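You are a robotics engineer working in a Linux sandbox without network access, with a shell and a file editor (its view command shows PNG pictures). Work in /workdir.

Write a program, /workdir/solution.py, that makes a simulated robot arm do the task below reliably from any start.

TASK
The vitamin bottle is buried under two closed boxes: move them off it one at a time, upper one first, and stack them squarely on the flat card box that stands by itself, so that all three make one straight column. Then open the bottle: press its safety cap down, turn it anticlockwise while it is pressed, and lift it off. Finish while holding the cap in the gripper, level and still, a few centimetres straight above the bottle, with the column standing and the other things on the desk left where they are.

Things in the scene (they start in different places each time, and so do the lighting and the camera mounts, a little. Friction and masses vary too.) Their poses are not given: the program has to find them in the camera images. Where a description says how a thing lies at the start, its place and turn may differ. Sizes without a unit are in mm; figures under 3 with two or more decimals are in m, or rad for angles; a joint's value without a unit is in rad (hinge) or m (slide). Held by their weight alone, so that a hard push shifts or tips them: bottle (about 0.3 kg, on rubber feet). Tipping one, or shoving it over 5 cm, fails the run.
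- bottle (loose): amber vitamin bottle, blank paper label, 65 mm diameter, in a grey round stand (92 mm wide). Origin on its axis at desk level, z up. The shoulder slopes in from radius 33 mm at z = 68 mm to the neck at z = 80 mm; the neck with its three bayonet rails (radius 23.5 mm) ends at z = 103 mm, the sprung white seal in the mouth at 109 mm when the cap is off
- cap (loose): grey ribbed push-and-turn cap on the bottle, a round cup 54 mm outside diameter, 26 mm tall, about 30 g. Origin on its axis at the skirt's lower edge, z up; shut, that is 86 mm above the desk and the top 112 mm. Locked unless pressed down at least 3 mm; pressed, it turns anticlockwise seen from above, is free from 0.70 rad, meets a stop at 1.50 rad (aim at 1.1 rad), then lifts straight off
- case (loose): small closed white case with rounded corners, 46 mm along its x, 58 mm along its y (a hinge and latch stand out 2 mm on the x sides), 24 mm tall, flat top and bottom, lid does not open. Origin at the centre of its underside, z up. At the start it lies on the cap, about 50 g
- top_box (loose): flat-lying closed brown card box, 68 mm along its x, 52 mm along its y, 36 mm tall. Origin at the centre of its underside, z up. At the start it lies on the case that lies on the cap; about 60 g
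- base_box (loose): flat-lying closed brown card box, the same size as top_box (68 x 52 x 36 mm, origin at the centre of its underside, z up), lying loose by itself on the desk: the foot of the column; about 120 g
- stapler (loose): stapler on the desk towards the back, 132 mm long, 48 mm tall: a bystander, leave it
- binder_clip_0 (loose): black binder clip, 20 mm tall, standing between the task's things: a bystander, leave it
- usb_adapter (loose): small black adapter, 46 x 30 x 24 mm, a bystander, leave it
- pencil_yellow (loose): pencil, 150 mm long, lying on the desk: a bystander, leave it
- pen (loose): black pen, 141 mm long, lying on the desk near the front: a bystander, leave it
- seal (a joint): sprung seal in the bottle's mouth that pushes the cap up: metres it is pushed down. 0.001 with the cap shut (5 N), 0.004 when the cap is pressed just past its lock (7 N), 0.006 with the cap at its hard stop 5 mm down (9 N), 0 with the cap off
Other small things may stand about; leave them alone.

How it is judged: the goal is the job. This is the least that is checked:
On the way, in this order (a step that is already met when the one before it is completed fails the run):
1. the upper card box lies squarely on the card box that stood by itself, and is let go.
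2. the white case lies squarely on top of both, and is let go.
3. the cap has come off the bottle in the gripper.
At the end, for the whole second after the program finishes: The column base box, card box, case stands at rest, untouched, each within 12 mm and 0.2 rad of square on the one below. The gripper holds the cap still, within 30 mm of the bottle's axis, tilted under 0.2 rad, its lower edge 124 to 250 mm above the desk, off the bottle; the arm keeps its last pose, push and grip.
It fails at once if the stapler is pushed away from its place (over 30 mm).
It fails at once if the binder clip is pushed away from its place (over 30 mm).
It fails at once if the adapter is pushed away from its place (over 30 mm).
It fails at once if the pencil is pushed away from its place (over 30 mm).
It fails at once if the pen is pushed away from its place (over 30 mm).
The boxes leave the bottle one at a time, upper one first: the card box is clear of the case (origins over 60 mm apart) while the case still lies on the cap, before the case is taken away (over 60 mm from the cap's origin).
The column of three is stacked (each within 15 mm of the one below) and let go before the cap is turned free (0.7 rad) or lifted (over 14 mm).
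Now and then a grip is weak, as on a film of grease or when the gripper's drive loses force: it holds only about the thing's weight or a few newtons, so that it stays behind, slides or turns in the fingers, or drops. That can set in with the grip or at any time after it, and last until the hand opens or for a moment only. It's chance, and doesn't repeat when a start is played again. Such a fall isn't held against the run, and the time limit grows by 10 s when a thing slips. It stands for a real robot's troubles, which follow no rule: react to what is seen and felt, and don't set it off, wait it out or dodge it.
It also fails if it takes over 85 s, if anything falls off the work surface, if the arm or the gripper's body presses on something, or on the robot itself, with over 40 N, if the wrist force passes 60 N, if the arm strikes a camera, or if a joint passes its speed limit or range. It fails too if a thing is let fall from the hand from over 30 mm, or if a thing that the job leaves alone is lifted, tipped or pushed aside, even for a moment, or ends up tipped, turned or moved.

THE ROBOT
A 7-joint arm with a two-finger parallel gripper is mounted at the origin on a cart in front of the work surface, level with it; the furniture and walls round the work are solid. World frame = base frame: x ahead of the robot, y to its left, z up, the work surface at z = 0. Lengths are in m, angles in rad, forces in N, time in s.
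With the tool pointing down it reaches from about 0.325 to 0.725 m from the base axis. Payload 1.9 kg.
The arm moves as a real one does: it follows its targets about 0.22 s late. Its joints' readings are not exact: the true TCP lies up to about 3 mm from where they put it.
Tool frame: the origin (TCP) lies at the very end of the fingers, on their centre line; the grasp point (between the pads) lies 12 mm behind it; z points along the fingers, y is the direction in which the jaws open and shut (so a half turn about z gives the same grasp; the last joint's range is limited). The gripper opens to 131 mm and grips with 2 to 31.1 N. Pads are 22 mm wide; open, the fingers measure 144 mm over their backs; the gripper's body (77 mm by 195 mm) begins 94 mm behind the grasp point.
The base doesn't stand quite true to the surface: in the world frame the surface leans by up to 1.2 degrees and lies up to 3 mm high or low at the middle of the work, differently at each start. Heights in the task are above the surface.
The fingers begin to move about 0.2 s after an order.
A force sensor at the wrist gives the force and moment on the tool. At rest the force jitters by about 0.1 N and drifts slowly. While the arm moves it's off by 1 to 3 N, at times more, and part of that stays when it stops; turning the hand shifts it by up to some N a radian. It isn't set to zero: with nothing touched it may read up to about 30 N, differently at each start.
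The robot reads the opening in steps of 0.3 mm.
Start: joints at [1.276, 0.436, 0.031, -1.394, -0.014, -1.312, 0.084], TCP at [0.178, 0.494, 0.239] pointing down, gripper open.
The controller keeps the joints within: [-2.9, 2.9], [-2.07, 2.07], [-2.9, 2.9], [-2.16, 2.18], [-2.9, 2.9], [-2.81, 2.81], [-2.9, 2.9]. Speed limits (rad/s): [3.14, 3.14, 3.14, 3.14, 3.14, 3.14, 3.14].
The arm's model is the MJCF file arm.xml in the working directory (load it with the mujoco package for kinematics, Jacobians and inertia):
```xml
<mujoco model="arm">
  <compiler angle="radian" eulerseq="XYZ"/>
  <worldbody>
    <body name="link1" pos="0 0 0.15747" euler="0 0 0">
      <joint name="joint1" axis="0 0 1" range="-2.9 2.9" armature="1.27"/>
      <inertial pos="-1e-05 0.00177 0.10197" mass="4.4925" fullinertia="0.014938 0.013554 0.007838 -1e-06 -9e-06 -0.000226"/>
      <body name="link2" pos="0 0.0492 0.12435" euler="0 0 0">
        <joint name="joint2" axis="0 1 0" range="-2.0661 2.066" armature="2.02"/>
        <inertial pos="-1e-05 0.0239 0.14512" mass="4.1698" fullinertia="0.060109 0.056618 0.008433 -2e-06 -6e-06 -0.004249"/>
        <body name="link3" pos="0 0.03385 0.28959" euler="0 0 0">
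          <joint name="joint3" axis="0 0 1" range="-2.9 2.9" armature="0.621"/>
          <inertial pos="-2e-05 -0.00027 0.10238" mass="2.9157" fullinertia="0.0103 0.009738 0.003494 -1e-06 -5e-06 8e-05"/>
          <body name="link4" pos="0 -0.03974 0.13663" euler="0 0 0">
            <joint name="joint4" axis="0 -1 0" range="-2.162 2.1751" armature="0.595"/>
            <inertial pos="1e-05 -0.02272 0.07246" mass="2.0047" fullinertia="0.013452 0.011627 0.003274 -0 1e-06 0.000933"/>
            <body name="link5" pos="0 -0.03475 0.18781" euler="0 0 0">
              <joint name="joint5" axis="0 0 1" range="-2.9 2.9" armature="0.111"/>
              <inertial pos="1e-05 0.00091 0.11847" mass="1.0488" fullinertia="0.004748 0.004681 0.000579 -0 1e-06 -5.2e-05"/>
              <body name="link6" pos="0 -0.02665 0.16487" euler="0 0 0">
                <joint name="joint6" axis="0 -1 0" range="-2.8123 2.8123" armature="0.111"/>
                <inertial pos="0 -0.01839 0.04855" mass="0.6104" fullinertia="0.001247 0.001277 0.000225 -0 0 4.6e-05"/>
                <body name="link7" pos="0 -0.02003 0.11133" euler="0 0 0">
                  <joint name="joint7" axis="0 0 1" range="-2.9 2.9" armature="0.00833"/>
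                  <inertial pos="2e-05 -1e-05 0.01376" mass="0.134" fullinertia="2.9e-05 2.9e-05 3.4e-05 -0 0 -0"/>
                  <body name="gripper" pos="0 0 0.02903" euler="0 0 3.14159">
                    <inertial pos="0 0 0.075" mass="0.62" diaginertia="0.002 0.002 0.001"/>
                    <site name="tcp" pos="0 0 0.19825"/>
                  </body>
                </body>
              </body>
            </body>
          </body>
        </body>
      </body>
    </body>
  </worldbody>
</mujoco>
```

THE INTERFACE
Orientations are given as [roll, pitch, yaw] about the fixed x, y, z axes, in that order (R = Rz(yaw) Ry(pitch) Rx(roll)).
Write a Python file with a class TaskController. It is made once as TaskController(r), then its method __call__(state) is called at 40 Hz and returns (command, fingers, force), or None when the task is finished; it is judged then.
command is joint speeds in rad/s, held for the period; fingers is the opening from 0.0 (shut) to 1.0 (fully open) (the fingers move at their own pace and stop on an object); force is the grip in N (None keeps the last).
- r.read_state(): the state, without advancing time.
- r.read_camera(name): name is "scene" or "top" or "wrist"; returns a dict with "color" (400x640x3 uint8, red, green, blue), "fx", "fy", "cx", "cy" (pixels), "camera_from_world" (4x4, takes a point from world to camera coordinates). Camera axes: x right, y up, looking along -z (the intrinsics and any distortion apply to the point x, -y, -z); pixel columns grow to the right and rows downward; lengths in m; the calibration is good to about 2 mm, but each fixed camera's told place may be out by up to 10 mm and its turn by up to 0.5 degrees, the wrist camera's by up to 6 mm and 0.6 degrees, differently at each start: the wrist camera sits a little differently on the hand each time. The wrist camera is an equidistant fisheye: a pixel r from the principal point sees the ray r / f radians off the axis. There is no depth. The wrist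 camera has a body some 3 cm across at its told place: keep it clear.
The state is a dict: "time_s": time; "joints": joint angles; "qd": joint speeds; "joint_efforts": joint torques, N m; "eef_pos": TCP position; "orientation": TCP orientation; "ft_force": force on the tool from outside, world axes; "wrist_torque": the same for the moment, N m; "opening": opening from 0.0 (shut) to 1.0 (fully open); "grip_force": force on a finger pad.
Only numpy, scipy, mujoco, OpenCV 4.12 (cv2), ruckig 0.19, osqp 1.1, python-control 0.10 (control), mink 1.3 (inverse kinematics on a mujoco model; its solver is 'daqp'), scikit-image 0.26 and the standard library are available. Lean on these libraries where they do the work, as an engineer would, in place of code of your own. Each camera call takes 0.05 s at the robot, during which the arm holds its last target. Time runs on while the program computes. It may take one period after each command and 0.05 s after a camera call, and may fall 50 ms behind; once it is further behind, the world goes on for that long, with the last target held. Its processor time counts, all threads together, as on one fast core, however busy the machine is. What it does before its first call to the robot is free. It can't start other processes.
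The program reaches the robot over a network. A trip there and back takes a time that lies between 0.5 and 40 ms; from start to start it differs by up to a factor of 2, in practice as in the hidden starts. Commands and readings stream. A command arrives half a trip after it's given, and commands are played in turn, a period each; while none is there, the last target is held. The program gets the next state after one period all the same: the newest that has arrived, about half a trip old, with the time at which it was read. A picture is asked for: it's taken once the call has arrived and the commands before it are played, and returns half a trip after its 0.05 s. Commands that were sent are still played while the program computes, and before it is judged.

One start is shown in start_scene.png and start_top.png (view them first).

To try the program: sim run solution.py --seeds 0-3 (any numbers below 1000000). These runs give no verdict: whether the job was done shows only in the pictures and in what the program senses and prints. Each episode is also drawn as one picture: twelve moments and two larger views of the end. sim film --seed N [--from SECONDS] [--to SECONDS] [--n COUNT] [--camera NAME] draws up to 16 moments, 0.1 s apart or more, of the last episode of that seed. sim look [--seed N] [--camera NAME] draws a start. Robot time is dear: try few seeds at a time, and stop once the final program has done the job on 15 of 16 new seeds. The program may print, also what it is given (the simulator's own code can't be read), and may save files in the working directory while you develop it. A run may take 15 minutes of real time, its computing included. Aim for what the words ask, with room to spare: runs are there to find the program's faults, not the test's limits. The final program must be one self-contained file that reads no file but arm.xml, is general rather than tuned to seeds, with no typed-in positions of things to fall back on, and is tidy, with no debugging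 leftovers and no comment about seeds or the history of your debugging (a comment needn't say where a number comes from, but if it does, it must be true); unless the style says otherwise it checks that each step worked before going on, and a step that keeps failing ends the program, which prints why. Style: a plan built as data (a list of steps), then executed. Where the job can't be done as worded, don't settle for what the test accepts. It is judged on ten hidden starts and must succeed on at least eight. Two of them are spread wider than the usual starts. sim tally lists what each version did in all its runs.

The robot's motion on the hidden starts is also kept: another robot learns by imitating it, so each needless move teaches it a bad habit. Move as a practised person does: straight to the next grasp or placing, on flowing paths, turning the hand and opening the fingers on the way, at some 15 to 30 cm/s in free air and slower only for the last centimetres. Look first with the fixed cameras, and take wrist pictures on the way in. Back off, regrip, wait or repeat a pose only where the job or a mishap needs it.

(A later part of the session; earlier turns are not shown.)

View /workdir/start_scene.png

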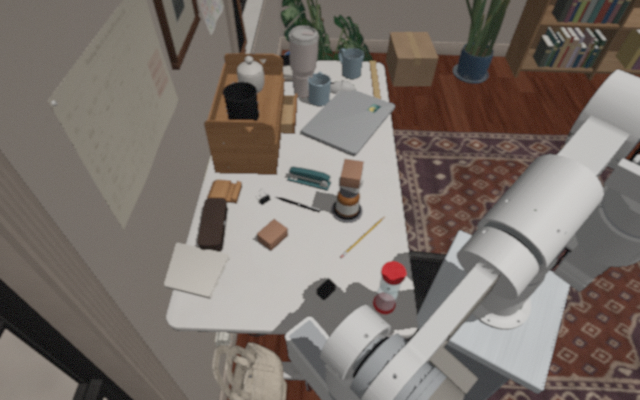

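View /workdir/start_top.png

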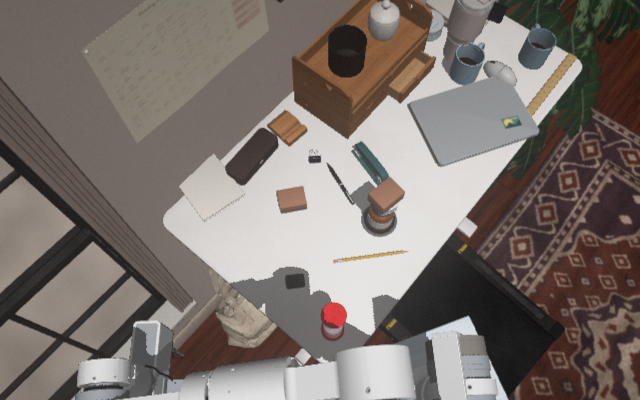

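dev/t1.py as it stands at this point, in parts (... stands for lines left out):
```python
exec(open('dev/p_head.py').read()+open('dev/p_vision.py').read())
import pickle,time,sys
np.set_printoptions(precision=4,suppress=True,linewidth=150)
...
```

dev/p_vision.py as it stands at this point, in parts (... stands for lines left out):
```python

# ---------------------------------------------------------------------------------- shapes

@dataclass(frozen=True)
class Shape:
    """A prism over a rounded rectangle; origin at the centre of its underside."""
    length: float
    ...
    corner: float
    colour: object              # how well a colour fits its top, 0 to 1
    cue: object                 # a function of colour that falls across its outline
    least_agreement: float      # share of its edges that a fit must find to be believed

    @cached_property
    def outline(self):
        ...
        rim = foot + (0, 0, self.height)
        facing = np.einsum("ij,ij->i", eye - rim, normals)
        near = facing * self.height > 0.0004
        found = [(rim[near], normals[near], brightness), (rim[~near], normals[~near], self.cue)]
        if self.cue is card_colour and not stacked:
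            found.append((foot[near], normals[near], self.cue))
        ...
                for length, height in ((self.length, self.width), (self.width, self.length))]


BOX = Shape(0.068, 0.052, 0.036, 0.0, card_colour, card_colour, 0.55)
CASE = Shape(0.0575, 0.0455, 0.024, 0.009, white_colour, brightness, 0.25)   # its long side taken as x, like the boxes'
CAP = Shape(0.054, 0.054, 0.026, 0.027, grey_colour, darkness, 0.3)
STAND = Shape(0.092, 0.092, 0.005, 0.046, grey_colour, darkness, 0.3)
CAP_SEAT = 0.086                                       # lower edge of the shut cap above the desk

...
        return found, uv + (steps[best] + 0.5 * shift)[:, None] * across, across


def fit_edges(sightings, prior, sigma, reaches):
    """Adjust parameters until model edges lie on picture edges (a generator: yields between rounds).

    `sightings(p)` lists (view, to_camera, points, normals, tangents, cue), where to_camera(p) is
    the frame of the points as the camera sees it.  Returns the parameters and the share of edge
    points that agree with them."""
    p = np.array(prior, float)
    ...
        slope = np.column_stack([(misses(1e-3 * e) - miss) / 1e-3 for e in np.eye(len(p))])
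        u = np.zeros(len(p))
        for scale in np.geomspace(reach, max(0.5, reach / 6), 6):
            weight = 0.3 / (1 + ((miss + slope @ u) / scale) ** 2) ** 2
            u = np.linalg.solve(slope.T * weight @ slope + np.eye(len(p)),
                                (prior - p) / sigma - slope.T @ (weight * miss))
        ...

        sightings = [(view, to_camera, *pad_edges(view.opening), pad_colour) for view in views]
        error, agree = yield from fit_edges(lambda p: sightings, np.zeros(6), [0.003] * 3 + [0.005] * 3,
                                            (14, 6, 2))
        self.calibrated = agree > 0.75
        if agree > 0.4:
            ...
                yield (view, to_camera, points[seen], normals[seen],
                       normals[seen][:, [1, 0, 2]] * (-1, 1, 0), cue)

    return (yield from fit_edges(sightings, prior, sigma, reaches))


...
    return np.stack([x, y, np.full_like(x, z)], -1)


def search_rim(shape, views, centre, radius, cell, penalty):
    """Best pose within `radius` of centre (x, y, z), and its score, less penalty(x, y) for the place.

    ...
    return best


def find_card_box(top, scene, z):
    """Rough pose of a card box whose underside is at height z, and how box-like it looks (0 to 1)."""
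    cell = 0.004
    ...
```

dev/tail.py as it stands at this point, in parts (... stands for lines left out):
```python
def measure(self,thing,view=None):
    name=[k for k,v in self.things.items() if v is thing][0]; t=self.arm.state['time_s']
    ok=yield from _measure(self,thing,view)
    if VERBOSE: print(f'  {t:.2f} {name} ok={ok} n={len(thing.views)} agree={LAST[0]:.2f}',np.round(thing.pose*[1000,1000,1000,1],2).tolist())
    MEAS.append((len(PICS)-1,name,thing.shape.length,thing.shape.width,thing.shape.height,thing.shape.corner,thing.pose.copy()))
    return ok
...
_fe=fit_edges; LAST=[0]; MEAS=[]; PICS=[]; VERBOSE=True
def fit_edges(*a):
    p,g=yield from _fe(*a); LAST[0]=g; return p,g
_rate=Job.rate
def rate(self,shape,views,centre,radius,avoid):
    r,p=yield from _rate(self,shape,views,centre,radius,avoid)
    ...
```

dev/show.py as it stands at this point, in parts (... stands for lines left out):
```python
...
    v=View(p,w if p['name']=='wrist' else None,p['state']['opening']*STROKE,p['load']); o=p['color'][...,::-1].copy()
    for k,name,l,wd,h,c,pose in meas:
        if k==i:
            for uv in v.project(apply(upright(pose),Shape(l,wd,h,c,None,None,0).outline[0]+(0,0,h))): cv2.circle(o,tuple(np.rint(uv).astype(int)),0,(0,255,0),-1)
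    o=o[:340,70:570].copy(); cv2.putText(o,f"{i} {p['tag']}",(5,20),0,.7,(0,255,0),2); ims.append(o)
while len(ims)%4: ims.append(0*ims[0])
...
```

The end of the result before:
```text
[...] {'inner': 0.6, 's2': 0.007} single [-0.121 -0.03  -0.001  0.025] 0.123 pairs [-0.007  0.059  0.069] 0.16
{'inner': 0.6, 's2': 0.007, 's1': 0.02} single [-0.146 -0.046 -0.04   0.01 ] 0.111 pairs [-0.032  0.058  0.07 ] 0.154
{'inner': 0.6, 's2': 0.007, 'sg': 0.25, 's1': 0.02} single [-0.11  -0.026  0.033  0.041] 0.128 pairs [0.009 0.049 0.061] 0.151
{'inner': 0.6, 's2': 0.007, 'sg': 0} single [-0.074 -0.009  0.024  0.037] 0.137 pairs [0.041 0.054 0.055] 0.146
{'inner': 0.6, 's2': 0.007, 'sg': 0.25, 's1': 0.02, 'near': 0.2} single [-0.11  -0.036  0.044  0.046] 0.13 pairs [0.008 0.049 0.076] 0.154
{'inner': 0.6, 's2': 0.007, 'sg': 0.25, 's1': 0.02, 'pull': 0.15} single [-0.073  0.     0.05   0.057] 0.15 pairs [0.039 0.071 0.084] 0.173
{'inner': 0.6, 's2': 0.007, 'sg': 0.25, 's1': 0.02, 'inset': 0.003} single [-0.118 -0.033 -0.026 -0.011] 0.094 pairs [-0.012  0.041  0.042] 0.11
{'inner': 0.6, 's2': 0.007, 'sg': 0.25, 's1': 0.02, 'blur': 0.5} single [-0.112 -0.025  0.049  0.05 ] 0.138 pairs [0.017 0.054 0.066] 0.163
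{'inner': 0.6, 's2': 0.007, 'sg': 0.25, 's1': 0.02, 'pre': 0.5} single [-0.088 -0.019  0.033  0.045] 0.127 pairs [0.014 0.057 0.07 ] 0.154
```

```bash
cd /workdir; python dev/show.py 1; cp m2.png m3.png; python dev/show.py 2
```

View /workdir/m3.png

View /workdir/m2.png

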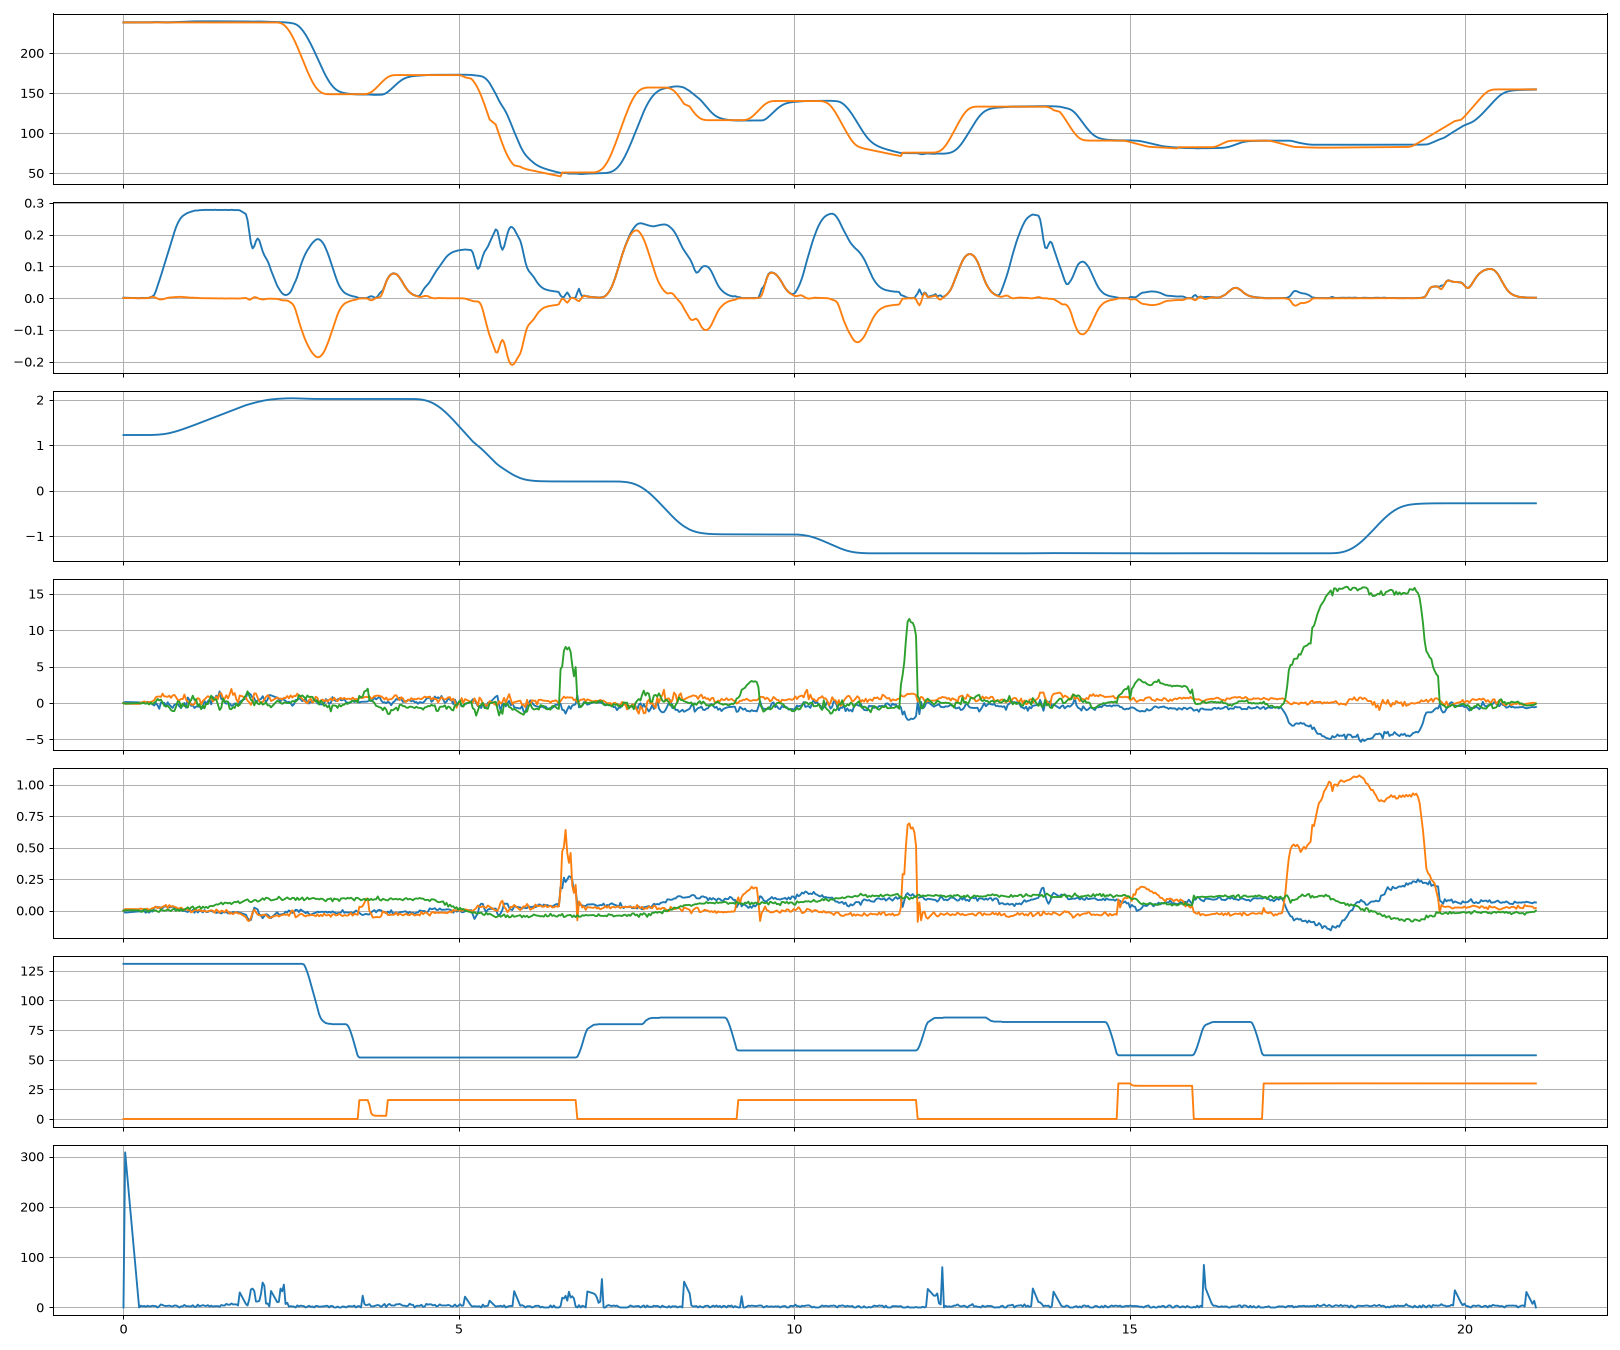

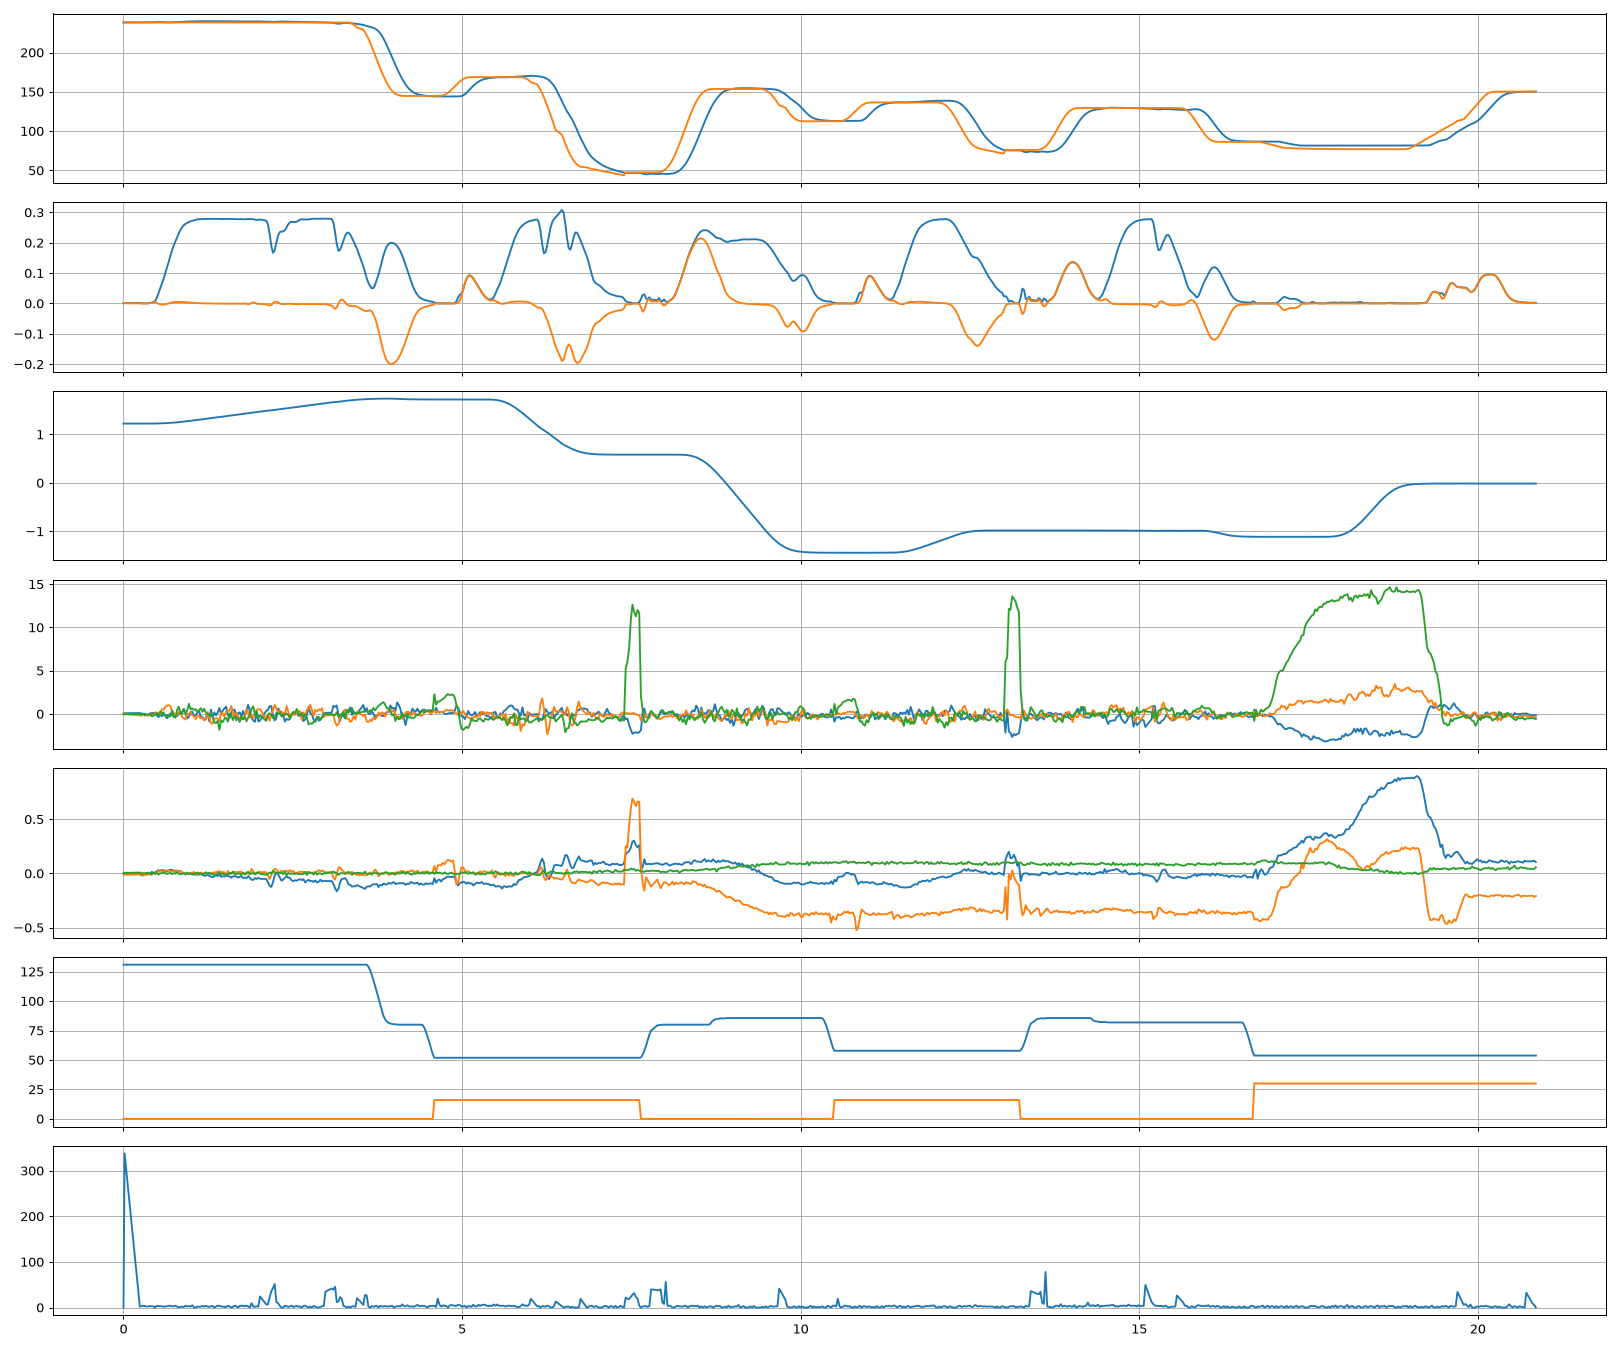

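```bash
cd /workdir; python - <<'E'
s=open('dev/p_vision.py').read()
a=s.index("def search_rim"); b=s.index("def find_card_box")
s=s[:a]+'''def rectify(view, grid, shape):
    """A view laid on a grid: where it shows the grid, the shape's colour there, and its gradients."""
    size = len(grid)
    rgb = view.colours(view.project(grid.reshape(-1, 3)).reshape(size, size, 2))
    seen = view.sees(grid[::2, ::2].reshape(-1, 3)).reshape(grid[::2, ::2].shape[:2])
    seen = cv2.resize(seen.astype(np.float32), (size, size)) > 0.99
    colour = shape.colour(rgb)
    level = brightness(rgb) + (0 if shape.colour is white_colour else colour)
    return seen, colour, np.array(np.gradient(cv2.GaussianBlur(level.astype(np.float32), (0, 0), 0.7)))


def search_rim(shape, views, centre, radius, yaws=ALL_YAWS, avoid=(), before=()):
    """Best pose within `radius` of centre (x, y, z), and its score (about 0.5 for a whole outline).

    The views are laid over each other at the height of the upper rim.  Edges along the rim count,
    however faint, unless the views `before` had them too.  Edges just inside the rim, a wrong colour
    on top, and a side that faces the camera but shows no edge all count against a pose."""
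    cell = np.clip(radius / 20, 0.001, 0.002)
    margin = np.hypot(shape.length, shape.width) / 2 + 2 * cell
    grid = plane_grid(centre, centre[2] + shape.height, radius + margin, cell)
    size = len(grid)
    old = np.full((size, size), np.inf)
    for view in before:
        seen, _, slope = rectify(view, grid, shape)
        old = np.minimum(old, np.where(seen, cv2.dilate(np.hypot(*slope), np.ones((5, 5))), np.inf))
        yield
    new = (old < 0.025) | np.isinf(old)
    maps, fill = np.zeros((5, size, size), np.float32), np.ones((size, size), np.float32)
    for view in views:
        seen, colour, (gx, gy) = rectify(view, grid, shape)
        power = gx * gx + gy * gy
        maps[:2] -= (seen & new) * 0.15 * np.array([gx, gy]) / (np.sqrt(power) + 0.05)
        maps[2:4] += (seen & new) * 0.5 * np.array([gx * gx - gy * gy, 2 * gx * gy]) / (power + 0.007 ** 2)
        maps[4] += seen * 0.4 * power / (power + 0.015 ** 2)
        fill = np.minimum(fill, np.where(seen, colour, 1))
        yield
    maps = np.array([cv2.GaussianBlur(m, (0, 0), 0.6) for m in maps]) / len(views)
    span = 2 * round(radius / cell) + 1
    inner = (slice((size - span) // 2, (size + span) // 2),) * 2
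    places = grid[inner][..., :2]
    base = 0.6 * (cv2.GaussianBlur(fill, (0, 0), shape.width / 5 / cell)[inner] - 1)
    base -= 0.1 * np.sum((places - centre[:2]) ** 2, -1) / radius ** 2
    for taken in avoid:
        base -= np.linalg.norm(places - taken[:2], axis=-1) < 0.042
    windows = np.lib.stride_tricks.sliding_window_view(maps, (span, span), axis=(1, 2))
    eyes = np.array([view.pose[:2, 3] - centre[:2] for view in views])
    best = (None, -np.inf)
    for k, yaw in enumerate(yaws[:1] if shape is CAP else yaws):
        points, normals = (apply(upright([0, 0, 0, yaw]), part)[:, :2] for part in shape.outline)
        rim, inside = (np.rint(p.T / cell).astype(int) + (size - span) // 2
                       for p in (points, points - max(0.004, 3 * cell) * normals))
        nx, ny = normals.T.astype(np.float32)
        score = (np.tensordot([nx, ny, nx * nx - ny * ny, 2 * nx * ny], windows[:4, rim[0], rim[1]], 2)
                 / len(points) - windows[4, inside[0], inside[1]].mean(0) + base)
        at = np.unravel_index(np.argmax(score), score.shape)
        facing = np.clip((eyes @ normals.T - 0.02) / 0.04, 0, 1).mean()
        total = score[at] - 0.3 * (facing - 0.35) * (radius < 0.05)
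        if total > best[1]:
            best = (np.r_[places[at], centre[2], yaw], total)
        if k % (3 if radius > 0.05 else 24) == 2:
            yield
    return best


'''+s[b:]
s=s.replace("weight = 0.3 /","weight = stiffness /").replace("def fit_edges(sightings, prior, sigma, reaches):","def fit_edges(sightings, prior, sigma, reaches, stiffness):").replace("(14, 6, 2))","(14, 6, 2), 0.5)").replace("fit_edges(sightings, prior, sigma, reaches))","fit_edges(sightings, prior, sigma, reaches, 0.12))")
s=s.replace("""    the frame of the points as the camera sees it.  Returns""","""    the frame of the points as the camera sees it.  `stiffness` weighs a pixel's miss against one
    `sigma` from the prior.  Returns""")
s=s.replace("PAD = [","ALL_YAWS = np.arange(0, PI, PI / 48)\nPAD = [")
s=s.replace("    least_agreement: float      # share of its edges that a fit must find to be believed\n","").replace("card_colour, 0.55)","card_colour)").replace("brightness, 0.25)","brightness)").replace("darkness, 0.3)","darkness)")
open('dev/p_vision.py','w').write(s)

s=open('dev/p_task.py').read()
def rep(a,b,new):
    global s
    i=s.index(a); j=s.index(b,i); s=s[:i]+new+s[j:]
rep("@dataclass\nclass Thing:","    @property\n    def top",'''@dataclass
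class Thing:
    shape: Shape
    grip_height: float              # of the fingertips above the underside
    rests_on: str = "bottle"        # or "column" or "desk"
    pose: np.ndarray = None         # x, y, z of the underside, yaw of the long side
    expected: np.ndarray = None     # where it was thought to be before the wrist camera saw it,
    doubt: tuple = None             # and by how much that might be out, sideways and in height
    seen_from: float = np.inf       # how far aside the wrist camera was when it last measured it
    lost_at: np.ndarray = None      # where to look for it, if its place is not known
    views: list = field(default_factory=list)

    @property
    def measured(self):
        return self.seen_from < np.inf

''')
rep("    @property\n    def views_needed","    def rim","")
rep("    def expect(","@dataclass\nclass Grasp",'''    def expect(self, pose, *doubt):
        self.pose = self.expected = np.array(pose, float)
        self.doubt, self.seen_from, self.views = doubt, np.inf, []


''')
rep("    def picture(","    def infer_below",'''    def picture(self):
        self.shot = self.robot.read_camera("wrist")
        self.last_picture = self.arm.state["time_s"]
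        view = View(self.shot, self.wrist, self.arm.opening, self.load())
        if self.undisturbed:
            self.album.append(view)
        return view

    def in_sight(self, thing, within, share):
        """Whether a picture taken now, from a new place, would show this share of the thing's rim."""
        if self.arm.state["time_s"] - self.last_picture < 0.3:
            return False
        shot = dict(self.shot, camera_from_world=np.linalg.inv(self.arm.hand @ self.wrist.told))
        view = View(shot, self.wrist, self.arm.opening, self.load())
        eye = view.pose[:3, 3]
        return (np.linalg.norm(eye[:2] - thing.pose[:2]) < within and view.sees(thing.rim()).mean() >= share
                and all(np.linalg.norm(eye - old.pose[:3, 3]) > 0.04 for old in thing.views))

    def wants_picture(self, thing):
        """The case is as white as the desk and takes several pictures; other things take one."""
        if thing.shape is CASE:
            return len(thing.views) < 2 and self.in_sight(thing, 0.26, 0.85)
        return not thing.measured and thing.doubt[0] > 0.02 and self.in_sight(thing, 0.27, 0.85)

    def measure(self, thing, view=None):
        """Measure a thing's pose in a new picture, or in those collected, and say whether that worked."""
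        views = thing.views + [view] * bool(view)
        used = views[-4:] if thing.shape is CASE else views[-1:]
        share = np.mean([v.sees(thing.rim()).mean() for v in used])
        centre, radius, yaws = thing.expected[:3], thing.doubt[0], thing.pose[3] + ALL_YAWS - PI / 2
        if thing.measured and thing.shape is not CASE:
            centre, radius, yaws = thing.pose[:3], 0.014, yaws[19:30]
        pose, score = yield from search_rim(thing.shape, used, centre, radius, yaws)
        if score < LEAST_SCORE * share:
            return False
        pose, _ = yield from fit_pose(thing.shape, used, pose, (0.004, 0.004, thing.doubt[1], 0.05),
                                      (2,) if thing.shape is CASE else (5, 2), thing.rests_on == "column")
        if thing.shape is CAP:
            pose[3] = thing.pose[3]
        thing.pose, thing.views = pose, views
        thing.seen_from = np.linalg.norm(used[-1].pose[:2, 3] - pose[:2])
        self.infer_below(thing)
        return True

''')
s=s.replace("        self.last_picture = 0.0\n","        self.last_picture = 0.0\n        self.album, self.undisturbed = [], True     # wrist pictures from before anything was lost\n")
s=s.replace("lower.shape.height, 0), 0.014, 0.002)","lower.shape.height, 0), 0.014, 0.0015)")
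s=s.replace("TRIES = 5","LEAST_SCORE = 0.12         # of an outline, for a thing to count as seen where it is expected\nTRIES = 5")
s=s.replace('''    def floor(self, end=None):
        """Lowest safe fingertip height along a path, with a funnel down to the pose at its end."""''','''    def floor(self, end=None, arc=0.0):
        """Lowest safe fingertip height along a path, with a funnel down to the pose at one end.

        Away from that end the floor also climbs by `arc`, which keeps the way down for the last part."""''').replace("np.minimum(0.8 * off, 0.06)","np.minimum(0.8 * off, arc)")
s=s.replace('''        arm.rise_to(pose[2], CLOSE_SPEED if arm.goal[2] - pose[2] < 0.07 else FREE_SPEED, floor=self.floor(pose))''','''        drop = arm.goal[2] - pose[2]
        arm.rise_to(pose[2], CLOSE_SPEED if drop < 0.07 else FREE_SPEED, floor=self.floor(pose, drop - 0.005))''')
rep("    def look(","    def finish_move",'''    def look(self):
        view = self.picture()
        if not self.wrist.calibrated:
            yield from self.wrist.calibrate([view])
        return view

    def reach(self, thing, choose, support=None):
        """Bring the open fingers round a thing, measuring it and its future support on the way."""
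        arm, grasp = self.arm, choose()
        descending, arrived, misses = False, False, 0
        self.head_for(grasp.pose)
        while not arrived:
            sure = len(thing.views) >= 2 if thing.shape is CASE else thing.measured or thing.doubt[0] < 0.015
            if sure and not descending:
                self.descend_to(grasp.pose)
                descending = True
            yield
            left = sideways(arm.goal - arm.measured_pose)
            if arm.position[2] > self.departure[2] + 0.03 or left < 0.3 and self.departure[2] > thing.top:
                arm.gap = grasp.gap
            last = left < (0.02 if thing.shape is CAP else 0.035)
            if last and arm.state["time_s"] - self.last_picture < 0.2:
                continue
            if not (last or left > 0.06 and (self.wants_picture(thing) or support and self.wants_picture(support))):
                continue
            view = yield from self.look()
            yaw, guessed = thing.pose[3], not thing.measured
            found = view.sees(thing.rim()).mean() > (0.15 if last else 0.7) and (yield from self.measure(thing, view))
            if abs(nearest(thing.pose[3] - yaw, 0)) > 0.3 or guessed and thing.shape is CASE:
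                grasp = choose()
            else:
                thing.pose[3] = nearest(thing.pose[3], yaw)
            if descending and sideways(grasp.pose - arm.goal) > 0.012:
                self.hold_back()
                descending = False
            if descending:
                arm.shift(grasp.pose - arm.goal, CLOSE_SPEED)
            else:
                self.head_for(grasp.pose)
            arrived = last and found and sideways(grasp.pose - arm.measured_pose) < 0.04
            if found and not descending and (arrived or thing.shape is not CASE):
                self.descend_to(grasp.pose)
                descending = True
            if (support and view.sees(support.rim()).mean() > 0.7
                    and np.linalg.norm(view.pose[:2, 3] - support.pose[:2]) < min(support.seen_from, 0.35)):
                yield from self.measure(support, view)
            misses += last and not found
            if misses == 2:
                self.hold_back()
                thing.lost_at = thing.pose[:3].copy()
                raise Mishap("it is not where it should be")
        arm.gap, zero = grasp.gap, arm.upward_force(20)
        while len(arm.steps):
            yield
            if arm.upward_force(2) - zero > 9:
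                arm.stop()
                arm.rise_to(thing.top + HEADROOM, CLOSE_SPEED)
                yield from self.finish_move()
                thing.expect(thing.pose, 0.025, 0.004)
                self.departure = arm.goal
                raise Mishap("a finger met something on the way down")
        return grasp

    def hold_back(self):
        self.arm.brake()
        self.departure = self.arm.goal

''')
s=s.replace('''        yield from pause(0.05)
        if abs(''','''        yield from pause(0.05)
        if grasp.thing.shape is CASE and -0.001 < arm.opening - CASE.width < 0.006:
            grasp.width = arm.opening           # it lies a quarter turn from how it looked
            grasp.turn -= PI / 2
            grasp.thing.pose[3] += PI / 2
        if abs(''')
s=s.replace('''            arm.brake()
            arm.gap, arm.touching, self.departure = grasp.gap, False, arm.goal
''','''            self.hold_back()
            arm.gap, arm.touching = grasp.gap, False
''')
s=s.replace('''    def touch_down(self, z, watch=()):''','''    def collect_picture(self, thing):
        if thing and self.wants_picture(thing):
            thing.views.append(self.picture())

    def touch_down(self, z, watched=None):''').replace("Pictures of the watched things","Pictures of the watched thing").replace('''                for thing in filter(self.worth_a_picture, watch):
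                    thing.views.append(self.picture())
''','''                self.collect_picture(watched)
''').replace("z - 0.005 - arm.goal[2]","z - 0.006 - arm.goal[2]")
rep("    def find_again(","    # ------------------------------------------------------------------ steps",'''    def find_again(self, thing):
        """Look for a thing that has left the fingers: on the bottle, on the column or on the desk."""
        arm, spot = self.arm, thing.lost_at[:2]
        self.undisturbed = False
        perches = {name: max((o for o in self.obstacles() if np.linalg.norm(o[:2] - foot[:2]) < 0.04),
                             key=lambda o: o[2])
                   for name, foot in (("bottle", self.bottle), ("column", self.things["base_box"].pose))}
        if thing.shape is CAP:
            perches["bottle"] = self.bottle + (0, 0, CAP_SEAT + 0.001)
        yield from self.finish_move()
        yield from pause(0.3)
        views = [self.picture()]
        for name, perch in perches.items():
            if np.linalg.norm(perch[:2] - arm.position[:2]) < 0.12:
                pose, score = yield from search_rim(thing.shape, views, perch, 0.03)
                if score > 0.24:
                    return self.found(thing, pose, name, views)
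        yaw = np.clip(arm.goal[3], *(np.arctan2(spot[1], spot[0]) + np.array([-1.3, 1.3])))
        for offsets in ([(-0.06, -0.05), (-0.06, 0.05)], [(-0.13, 0.0), (0.02, 0.0)]):
            places = [apply(upright(np.r_[spot, 0, yaw]), np.r_[offset, 0])[:2] for offset in offsets]
            for xy in sorted(places, key=lambda xy: np.linalg.norm(xy - arm.goal[:2])):
                xy *= np.clip(np.linalg.norm(xy), REACH[0] + 0.04, REACH[1] - 0.08) / np.linalg.norm(xy)
                arm.rise_to(max(arm.goal[2], 0.2), FREE_SPEED)
                self.head_for(np.r_[xy, 0, yaw, 0])
                yield from self.finish_move()
                yield from pause(0.15)
                views.append(self.picture())
            options = []
            for name, perch in perches.items():
                options.append((*(yield from search_rim(thing.shape, views[1:], perch, 0.035)), thing.shape, name))
            for shape in [thing.shape] + thing.shape.on_its_sides() * (thing.shape is not CAP):
                options.append((*(yield from search_rim(shape, views[1:], np.r_[spot, self.desk_height(spot)], 0.15,
                                                        ALL_YAWS[::2], perches.values(), self.album[-5:])),
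                                shape, "desk"))
            pose, score, shape, name = max(options, key=lambda option: option[1])
            if score > 0.16:
                if shape is not thing.shape:
                    raise Abort("it has fallen on its side")
                return self.found(thing, pose, name, views[-3:])
        raise Mishap("it can't be found")

    def found(self, thing, pose, rests_on, views):
        thing.expect(pose, 0.012, 0.003)
        thing.rests_on, thing.views, thing.lost_at, thing.seen_from = rests_on, views, None, 1.0
        self.departure = self.arm.goal

''')
s=s.replace("if shape is CASE and thing.doubt and thing.rests_on == \"bottle\":","if shape is CASE and not thing.measured and thing.rests_on == \"bottle\":")
s=s.replace('''        costs = [abs(pose[3] - yaw) + self.awkwardness(pose, grasp) for pose in poses]
''','''        costs = np.array([abs(pose[3] - yaw) + self.awkwardness(pose, grasp) for pose in poses])
        if not self.things["case"].measured:    # the camera can't see the case if it is behind the hand
            dx, dy = self.bottle[:2] - support.pose[:2]
            costs += 1.5 * np.clip((-np.cos(yaws - np.arctan2(dy, dx)) - 0.3) / 0.4, 0, 1)
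''')
rep("        misses = 0\n        while support.doubt","        yield from self.let_go(grasp)\n        view",'''        watched, misses = below if below.shape is CASE else None, 0
        while support.seen_from > 0.14:
            yield
            there = sideways(arm.goal - arm.measured_pose) < 0.04
            if not self.in_sight(support, 0.135, 0.1 if there else 0.45) and (
                    not there or arm.state["time_s"] - self.last_picture < 0.5):
                self.collect_picture(watched)
                continue
            view = yield from self.look()
            if watched and view.sees(watched.rim()).mean() > 0.85:
                watched.views.append(view)
            if (yield from self.measure(support, view)):
                pose = self.stacking_pose(grasp, support, pose[3])[0]
                self.head_for(pose)
            elif there:
                misses += 1
                if support.measured:
                    break
                if misses == 3:
                    raise Abort(f"the {onto} can't be seen")
        self.descend_to(pose + (0, 0, 0.005, 0, 0))
        yield from self.touch_down(pose[2], watched)
        thing.rests_on, self.held, arm.gap = "column", None, grasp.gap
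        z = np.clip(arm.position[2] - thing.grip_height, support.top - 0.003, support.top + 0.003)
        print('  contact',round((arm.position[2]-pose[2])*1000,1))
        thing.expect(np.r_[pose[:2], z, pose[3] - grasp.turn], 0.018, 0.0015)
        if below.views and not below.measured:
            yield from self.measure(below)
''')
s=s.replace("if self.grip_is_weak() or sunk > CAP_TRAVEL + 0.004 or push(5) < least:","if self.grip_is_weak() or sunk > CAP_TRAVEL + 0.004 or sunk > 0.004 and push(5) < least:")
s=s.replace("keep_pressing(-np.inf if arm.state[\"time_s\"] < deadline else np.inf)","keep_pressing(4.0 if arm.state[\"time_s\"] < deadline else np.inf)")
s=s.replace("or sunk > 0.004 and push(5) < least:","or push(5) < least:").replace('keep_pressing(4.0 if arm.state["time_s"] < deadline else np.inf)','keep_pressing(np.inf if arm.state["time_s"] > deadline\n                                     else 4.0 if self.grip_z - arm.position[2] > 0.004 else -np.inf)')
s=s.replace("agree > STAND.least_agreement","agree > 0.3")
open('dev/p_task.py','w').write(s)

s=open('dev/tail.py').read()
i=s.index("_rate=Job.rate"); j=s.index("class _R:")
s=s[:i]+'''_sr=search_rim; SC=[0]
def search_rim(shape,views,centre,radius,*a):
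    p,sc=yield from _sr(shape,views,centre,radius,*a); SC[0]=sc; LAST[0]=0
    if len(a)!=1:
        print(f'    search h={shape.height} r={radius} n={len(views)} -> {sc:.2f}',np.round(p*[1000,1000,1000,1],2).tolist())
        MEAS.append((len(PICS)-1,'',shape.length,shape.width,shape.height,shape.corner,p.copy()))
    return p,sc
'''+s[j:]
s=s.replace("agree={LAST[0]:.2f}","score={SC[0]:.2f} agree={LAST[0]:.2f} from={thing.seen_from:.2f}")
open('dev/tail.py','w').write(s)
E
sed -i 's/Shape(l,wd,h,c,None,None,0)/Shape(l,wd,h,c,None,None)/' dev/show.py
dev/go.sh 0; dev/go.sh 3
```

```text
seed 0: ran (27.82 s)
  peaks (forces smoothed over 0.04 s; joint_speed as a share of its limit): {'wrist_N': 9.26, 'joint_speed': 0.67}
  printed:
      1.76 base_box ok=True n=1 score=0.31 agree=0.98 from=0.26 [536.72, 100.32, -1.91, 1.52]
      2.31 top_box ok=True n=1 score=0.31 agree=0.76 from=0.25 [475.52, -140.62, 135.24, 0.05]
      2.51 base_box ok=True n=2 score=0.50 agree=0.91 from=0.10 [540.67, 101.49, -3.23, 1.52]
      3.26 top_box ok=True n=2 score=0.28 agree=0.98 from=0.06 [479.62, -143.53, 131.43, 0.05]
      contact 0.2
      6.61 case ok=True n=2 score=0.27 agree=0.29 from=0.09 [478.17, -143.55, 107.35, -1.2]
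      6.98 top_box ok=True n=1 score=0.30 agree=0.79 from=0.07 [541.53, 102.69, 33.27, -1.63]
    top_box lies on base_box, 1.5 mm and 0.00 rad from square
      8.75 case ok=True n=3 score=0.26 agree=0.28 from=0.08 [478.38, -143.53, 107.42, -1.21]
      contact -2.9
      12.39 case ok=True n=1 score=0.25 agree=0.35 from=0.08 [542.56, 115.4, 66.29, -1.63]
    case lies on top_box, 12.7 mm and 0.00 rad from square
    12.6 s, stack the case: it does not lie square
      12.61 case ok=True n=2 score=0.22 agree=0.32 from=0.08 [542.47, 115.57, 66.29, -1.62]
      12.80 top_box ok=False n=1 score=-0.51 agree=0.00 from=0.07 [541.53, 102.69, 33.27, -1.63]
      contact -2.6
      15.88 case ok=True n=1 score=0.26 agree=0.22 from=0.08 [540.89, 116.59, 66.71, -1.69]
    case lies on top_box, 13.9 mm and 0.06 rad from square
    16.0 s, stack the case: it does not lie square
      16.09 case ok=True n=2 score=0.25 agree=0.15 from=0.08 [541.15, 115.48, 66.67, -1.69]
      16.28 top_box ok=False n=1 score=-0.48 agree=0.00 from=0.07 [541.53, 102.69, 33.27, -1.63]
      contact -2.5
      19.33 case ok=True n=1 score=0.26 agree=0.29 from=0.08 [542.16, 115.87, 66.73, -1.69]
    case lies on top_box, 13.2 mm and 0.06 rad from square
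    19.5 s, stack the case: it does not lie square
      19.56 case ok=True n=2 score=0.26 agree=0.24 from=0.08 [542.13, 116.06, 66.78, -1.68]
      19.75 top_box ok=False n=1 score=-0.51 agree=0.00 from=0.07 [541.53, 102.69, 33.27, -1.63]
      contact -2.5
      22.77 case ok=True n=1 score=0.25 agree=0.27 from=0.08 [541.96, 116.38, 66.73, -1.63]
    case lies on top_box, 13.7 mm and 0.00 rad from square
    22.9 s, stack the case: it does not lie square
      22.99 case ok=True n=2 score=0.26 agree=0.35 from=0.08 [542.41, 116.32, 66.8, -1.62]
      23.18 top_box ok=False n=1 score=-0.47 agree=0.00 from=0.07 [541.53, 102.69, 33.27, -1.63]
      contact -3.9
      26.33 case ok=True n=1 score=0.19 agree=0.19 from=0.07 [541.61, 93.61, 66.3, -3.13]
    case lies on top_box, 9.1 mm and 0.06 rad from square
    26.5 s, stack the case: it does not lie square
    Giving up on the step 'stack the case'.
    mount [-2.3  4.  -3.2] True
    TAG 754812
seed 0 drawn, picture: /workdir/pics/film_21_0.png
1 run
seed 3: ran (58.18 s, 0.07 s of it while the program computed)
  peaks (forces smoothed over 0.04 s; joint_speed as a share of its limit): {'wrist_N': 13.72, 'joint_speed': 0.52}
  printed:
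      1.49 top_box ok=True n=1 score=0.23 agree=0.57 from=0.25 [530.97, 201.27, 137.39, 1.81]
      2.34 top_box ok=True n=2 score=0.16 agree=0.86 from=0.05 [537.55, 198.44, 130.93, 1.81]
      5.13 base_box ok=True n=1 score=0.17 agree=0.65 from=0.12 [410.34, -142.14, -1.84, 1.47]
      contact -5.0
      6.85 case ok=False n=3 score=0.08 agree=0.00 from=inf [537.55, 198.44, 106.93, 1.81]
      7.22 top_box ok=True n=1 score=0.26 agree=0.56 from=0.07 [412.4, -143.83, 30.96, 1.48]
    top_box lies on base_box, 2.7 mm and 0.01 rad from square
      9.14 case ok=False n=3 score=0.03 agree=0.00 from=inf [537.55, 198.44, 106.93, 1.47]
      9.39 case ok=False n=3 score=0.03 agree=0.00 from=inf [537.55, 198.44, 106.93, 1.47]
    9.6 s, pick the case: it is not where it should be
        search h=0.024 r=0.03 n=1 -> 0.11 [537.55, 196.94, 106.93, 3.08]
        search h=0.024 r=0.035 n=2 -> 0.21 [534.05, 198.44, 106.93, 3.01]
        search h=0.024 r=0.035 n=2 -> -0.31 [447.4, -149.08, 66.96, 0.52]
        search h=0.024 r=0.15 n=2 -> 0.06 [445.55, 122.44, -4.98, 3.01]
        search h=0.0455 r=0.15 n=2 -> 0.06 [533.55, 94.44, -4.98, 1.44]
        search h=0.0575 r=0.15 n=2 -> 0.08 [627.55, 276.44, -4.98, 1.83]
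      14.92 case ok=False n=3 score=0.09 agree=0.00 from=1.00 [534.05, 198.44, 106.93, 3.01]
      15.16 case ok=False n=3 score=0.10 agree=0.00 from=1.00 [534.05, 198.44, 106.93, 3.01]
    15.4 s, pick the case: it is not where it should be
        search h=0.024 r=0.03 n=1 -> 0.13 [537.55, 198.44, 106.93, 2.95]
        search h=0.024 r=0.035 n=2 -> 0.23 [539.3, 196.69, 106.93, 3.01]
        search h=0.024 r=0.035 n=2 -> -0.01 [412.4, -143.83, 66.96, 1.24]
        search h=0.024 r=0.15 n=2 -> 0.10 [498.05, 70.44, -4.95, 0.13]
        search h=0.0455 r=0.15 n=2 -> 0.12 [554.05, 110.44, -4.95, 0.0]
        search h=0.0575 r=0.15 n=2 -> 0.13 [560.05, 114.44, -4.95, 3.01]
      20.22 case ok=True n=4 score=0.15 agree=0.28 from=0.05 [537.63, 196.85, 106.98, 3.01]
      22.78 top_box ok=True n=1 score=0.18 agree=0.80 from=0.12 [409.29, -138.11, 30.97, 1.48]
      contact -0.6
      24.53 case ok=False n=0 score=0.09 agree=0.00 from=inf [409.29, -138.11, 66.34, 1.48]
    24.7 s, stack the case: it can't be seen on the column
        search h=0.024 r=0.03 n=1 -> 0.12 [412.29, -138.11, 66.97, 1.51]
        search h=0.024 r=0.035 n=2 -> -0.01 [535.88, 181.1, 106.98, 1.24]
        search h=0.024 r=0.035 n=2 -> 0.16 [407.54, -139.86, 66.97, 1.51]
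        search h=0.024 r=0.15 n=2 -> 0.05 [353.29, -62.11, -1.96, 1.44]
        search h=0.0455 r=0.15 n=2 -> 0.12 [401.29, -60.11, -1.96, 1.44]
        search h=0.0575 r=0.15 n=2 -> 0.09 [401.29, -72.11, -1.96, 1.44]
      29.86 case ok=True n=4 score=0.15 agree=0.39 from=0.06 [410.35, -139.04, 65.78, 1.49]
      30.10 top_box ok=False n=0 score=-0.50 agree=0.00 from=inf [409.29, -138.11, 30.97, 1.48]
      30.85 top_box ok=True n=1 score=0.10 agree=0.00 from=0.07 [408.11, -142.86, 31.07, 1.48]
      contact -1.3
      31.88 case ok=True n=1 score=0.13 agree=0.19 from=0.07 [409.75, -142.48, 65.73, 1.48]
    case lies on top_box, 1.7 mm and 0.00 rad from square
      33.84 cap ok=False n=0 score=-0.15 agree=0.00 from=inf [537.63, 196.85, 80.98, 3.01]
      34.06 cap ok=False n=0 score=-0.11 agree=0.00 from=inf [537.63, 196.85, 80.98, 3.01]
    34.2 s, grip the cap: it is not where it should be
        search h=0.026 r=0.03 n=1 -> -0.03 [539.13, 193.85, 81.98, 0.0]
        search h=0.026 r=0.035 n=2 -> -0.03 [537.63, 193.35, 81.98, 0.0]
        search h=0.026 r=0.035 n=2 -> -0.72 [422.0, -112.73, 89.73, 0.0]
        search h=0.026 r=0.15 n=2 -> -0.44 [687.63, 150.85, -4.94, 0.0]
        search h=0.026 r=0.035 n=4 -> -0.18 [537.63, 195.1, 81.98, 0.0]
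        search h=0.026 r=0.035 n=4 -> -0.74 [423.75, -107.48, 89.73, 0.0]
        search h=0.026 r=0.15 n=4 -> -0.58 [495.63, 266.85, -4.94, 0.0]
    40.0 s, grip the cap: it can't be found
        search h=0.026 r=0.03 n=1 -> -0.06 [539.13, 195.35, 81.98, 0.0]
        search h=0.026 r=0.035 n=2 -> -0.05 [537.63, 195.1, 81.98, 0.0]
        search h=0.026 r=0.035 n=2 -> -0.72 [422.0, -112.73, 89.73, 0.0]
        search h=0.026 r=0.15 n=2 -> -0.48 [687.63, 138.85, -4.94, 0.0]
        search h=0.026 r=0.035 n=4 -> -0.18 [537.63, 195.1, 81.98, 0.0]
        search h=0.026 r=0.035 n=4 -> -0.74 [423.75, -109.23, 89.73, 0.0]
        search h=0.026 r=0.15 n=4 -> -0.58 [493.63, 266.85, -4.94, 0.0]
    45.6 s, grip the cap: it can't be found
        search h=0.026 r=0.03 n=1 -> -0.07 [539.13, 195.35, 81.98, 0.0]
        search h=0.026 r=0.035 n=2 -> -0.09 [535.88, 195.1, 81.98, 0.0]
        search h=0.026 r=0.035 n=2 -> -0.73 [422.0, -112.73, 89.73, 0.0]
        search h=0.026 r=0.15 n=2 -> -0.48 [687.63, 138.85, -4.94, 0.0]
        search h=0.026 r=0.035 n=4 -> -0.20 [535.88, 195.1, 81.98, 0.0]
        search h=0.026 r=0.035 n=4 -> -0.74 [423.75, -107.48, 89.73, 0.0]
        search h=0.026 r=0.15 n=4 -> -0.58 [493.63, 266.85, -4.94, 0.0]
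    51.2 s, grip the cap: it can't be found
        search h=0.026 r=0.03 n=1 -> -0.06 [539.13, 195.35, 81.98, 0.0]
        search h=0.026 r=0.035 n=2 -> -0.09 [537.63, 193.35, 81.98, 0.0]
        search h=0.026 r=0.035 n=2 -> -0.72 [422.0, -112.73, 89.73, 0.0]
        search h=0.026 r=0.15 n=2 -> -0.48 [687.63, 138.85, -4.94, 0.0]
        search h=0.026 r=0.035 n=4 -> -0.20 [537.63, 195.1, 81.98, 0.0]
        search h=0.026 r=0.035 n=4 -> -0.74 [423.75, -107.48, 89.73, 0.0]
        search h=0.026 r=0.15 n=4 -> -0.58 [493.63, 266.85, -4.94, 0.0]
    56.8 s, grip the cap: it can't be found
    Giving up on the step 'grip the cap'.
    mount [-0.8  0.9 -4.8] True
    TAG 848500
seed 3 drawn, picture: /workdir/pics/film_22_3.png
1 run
```

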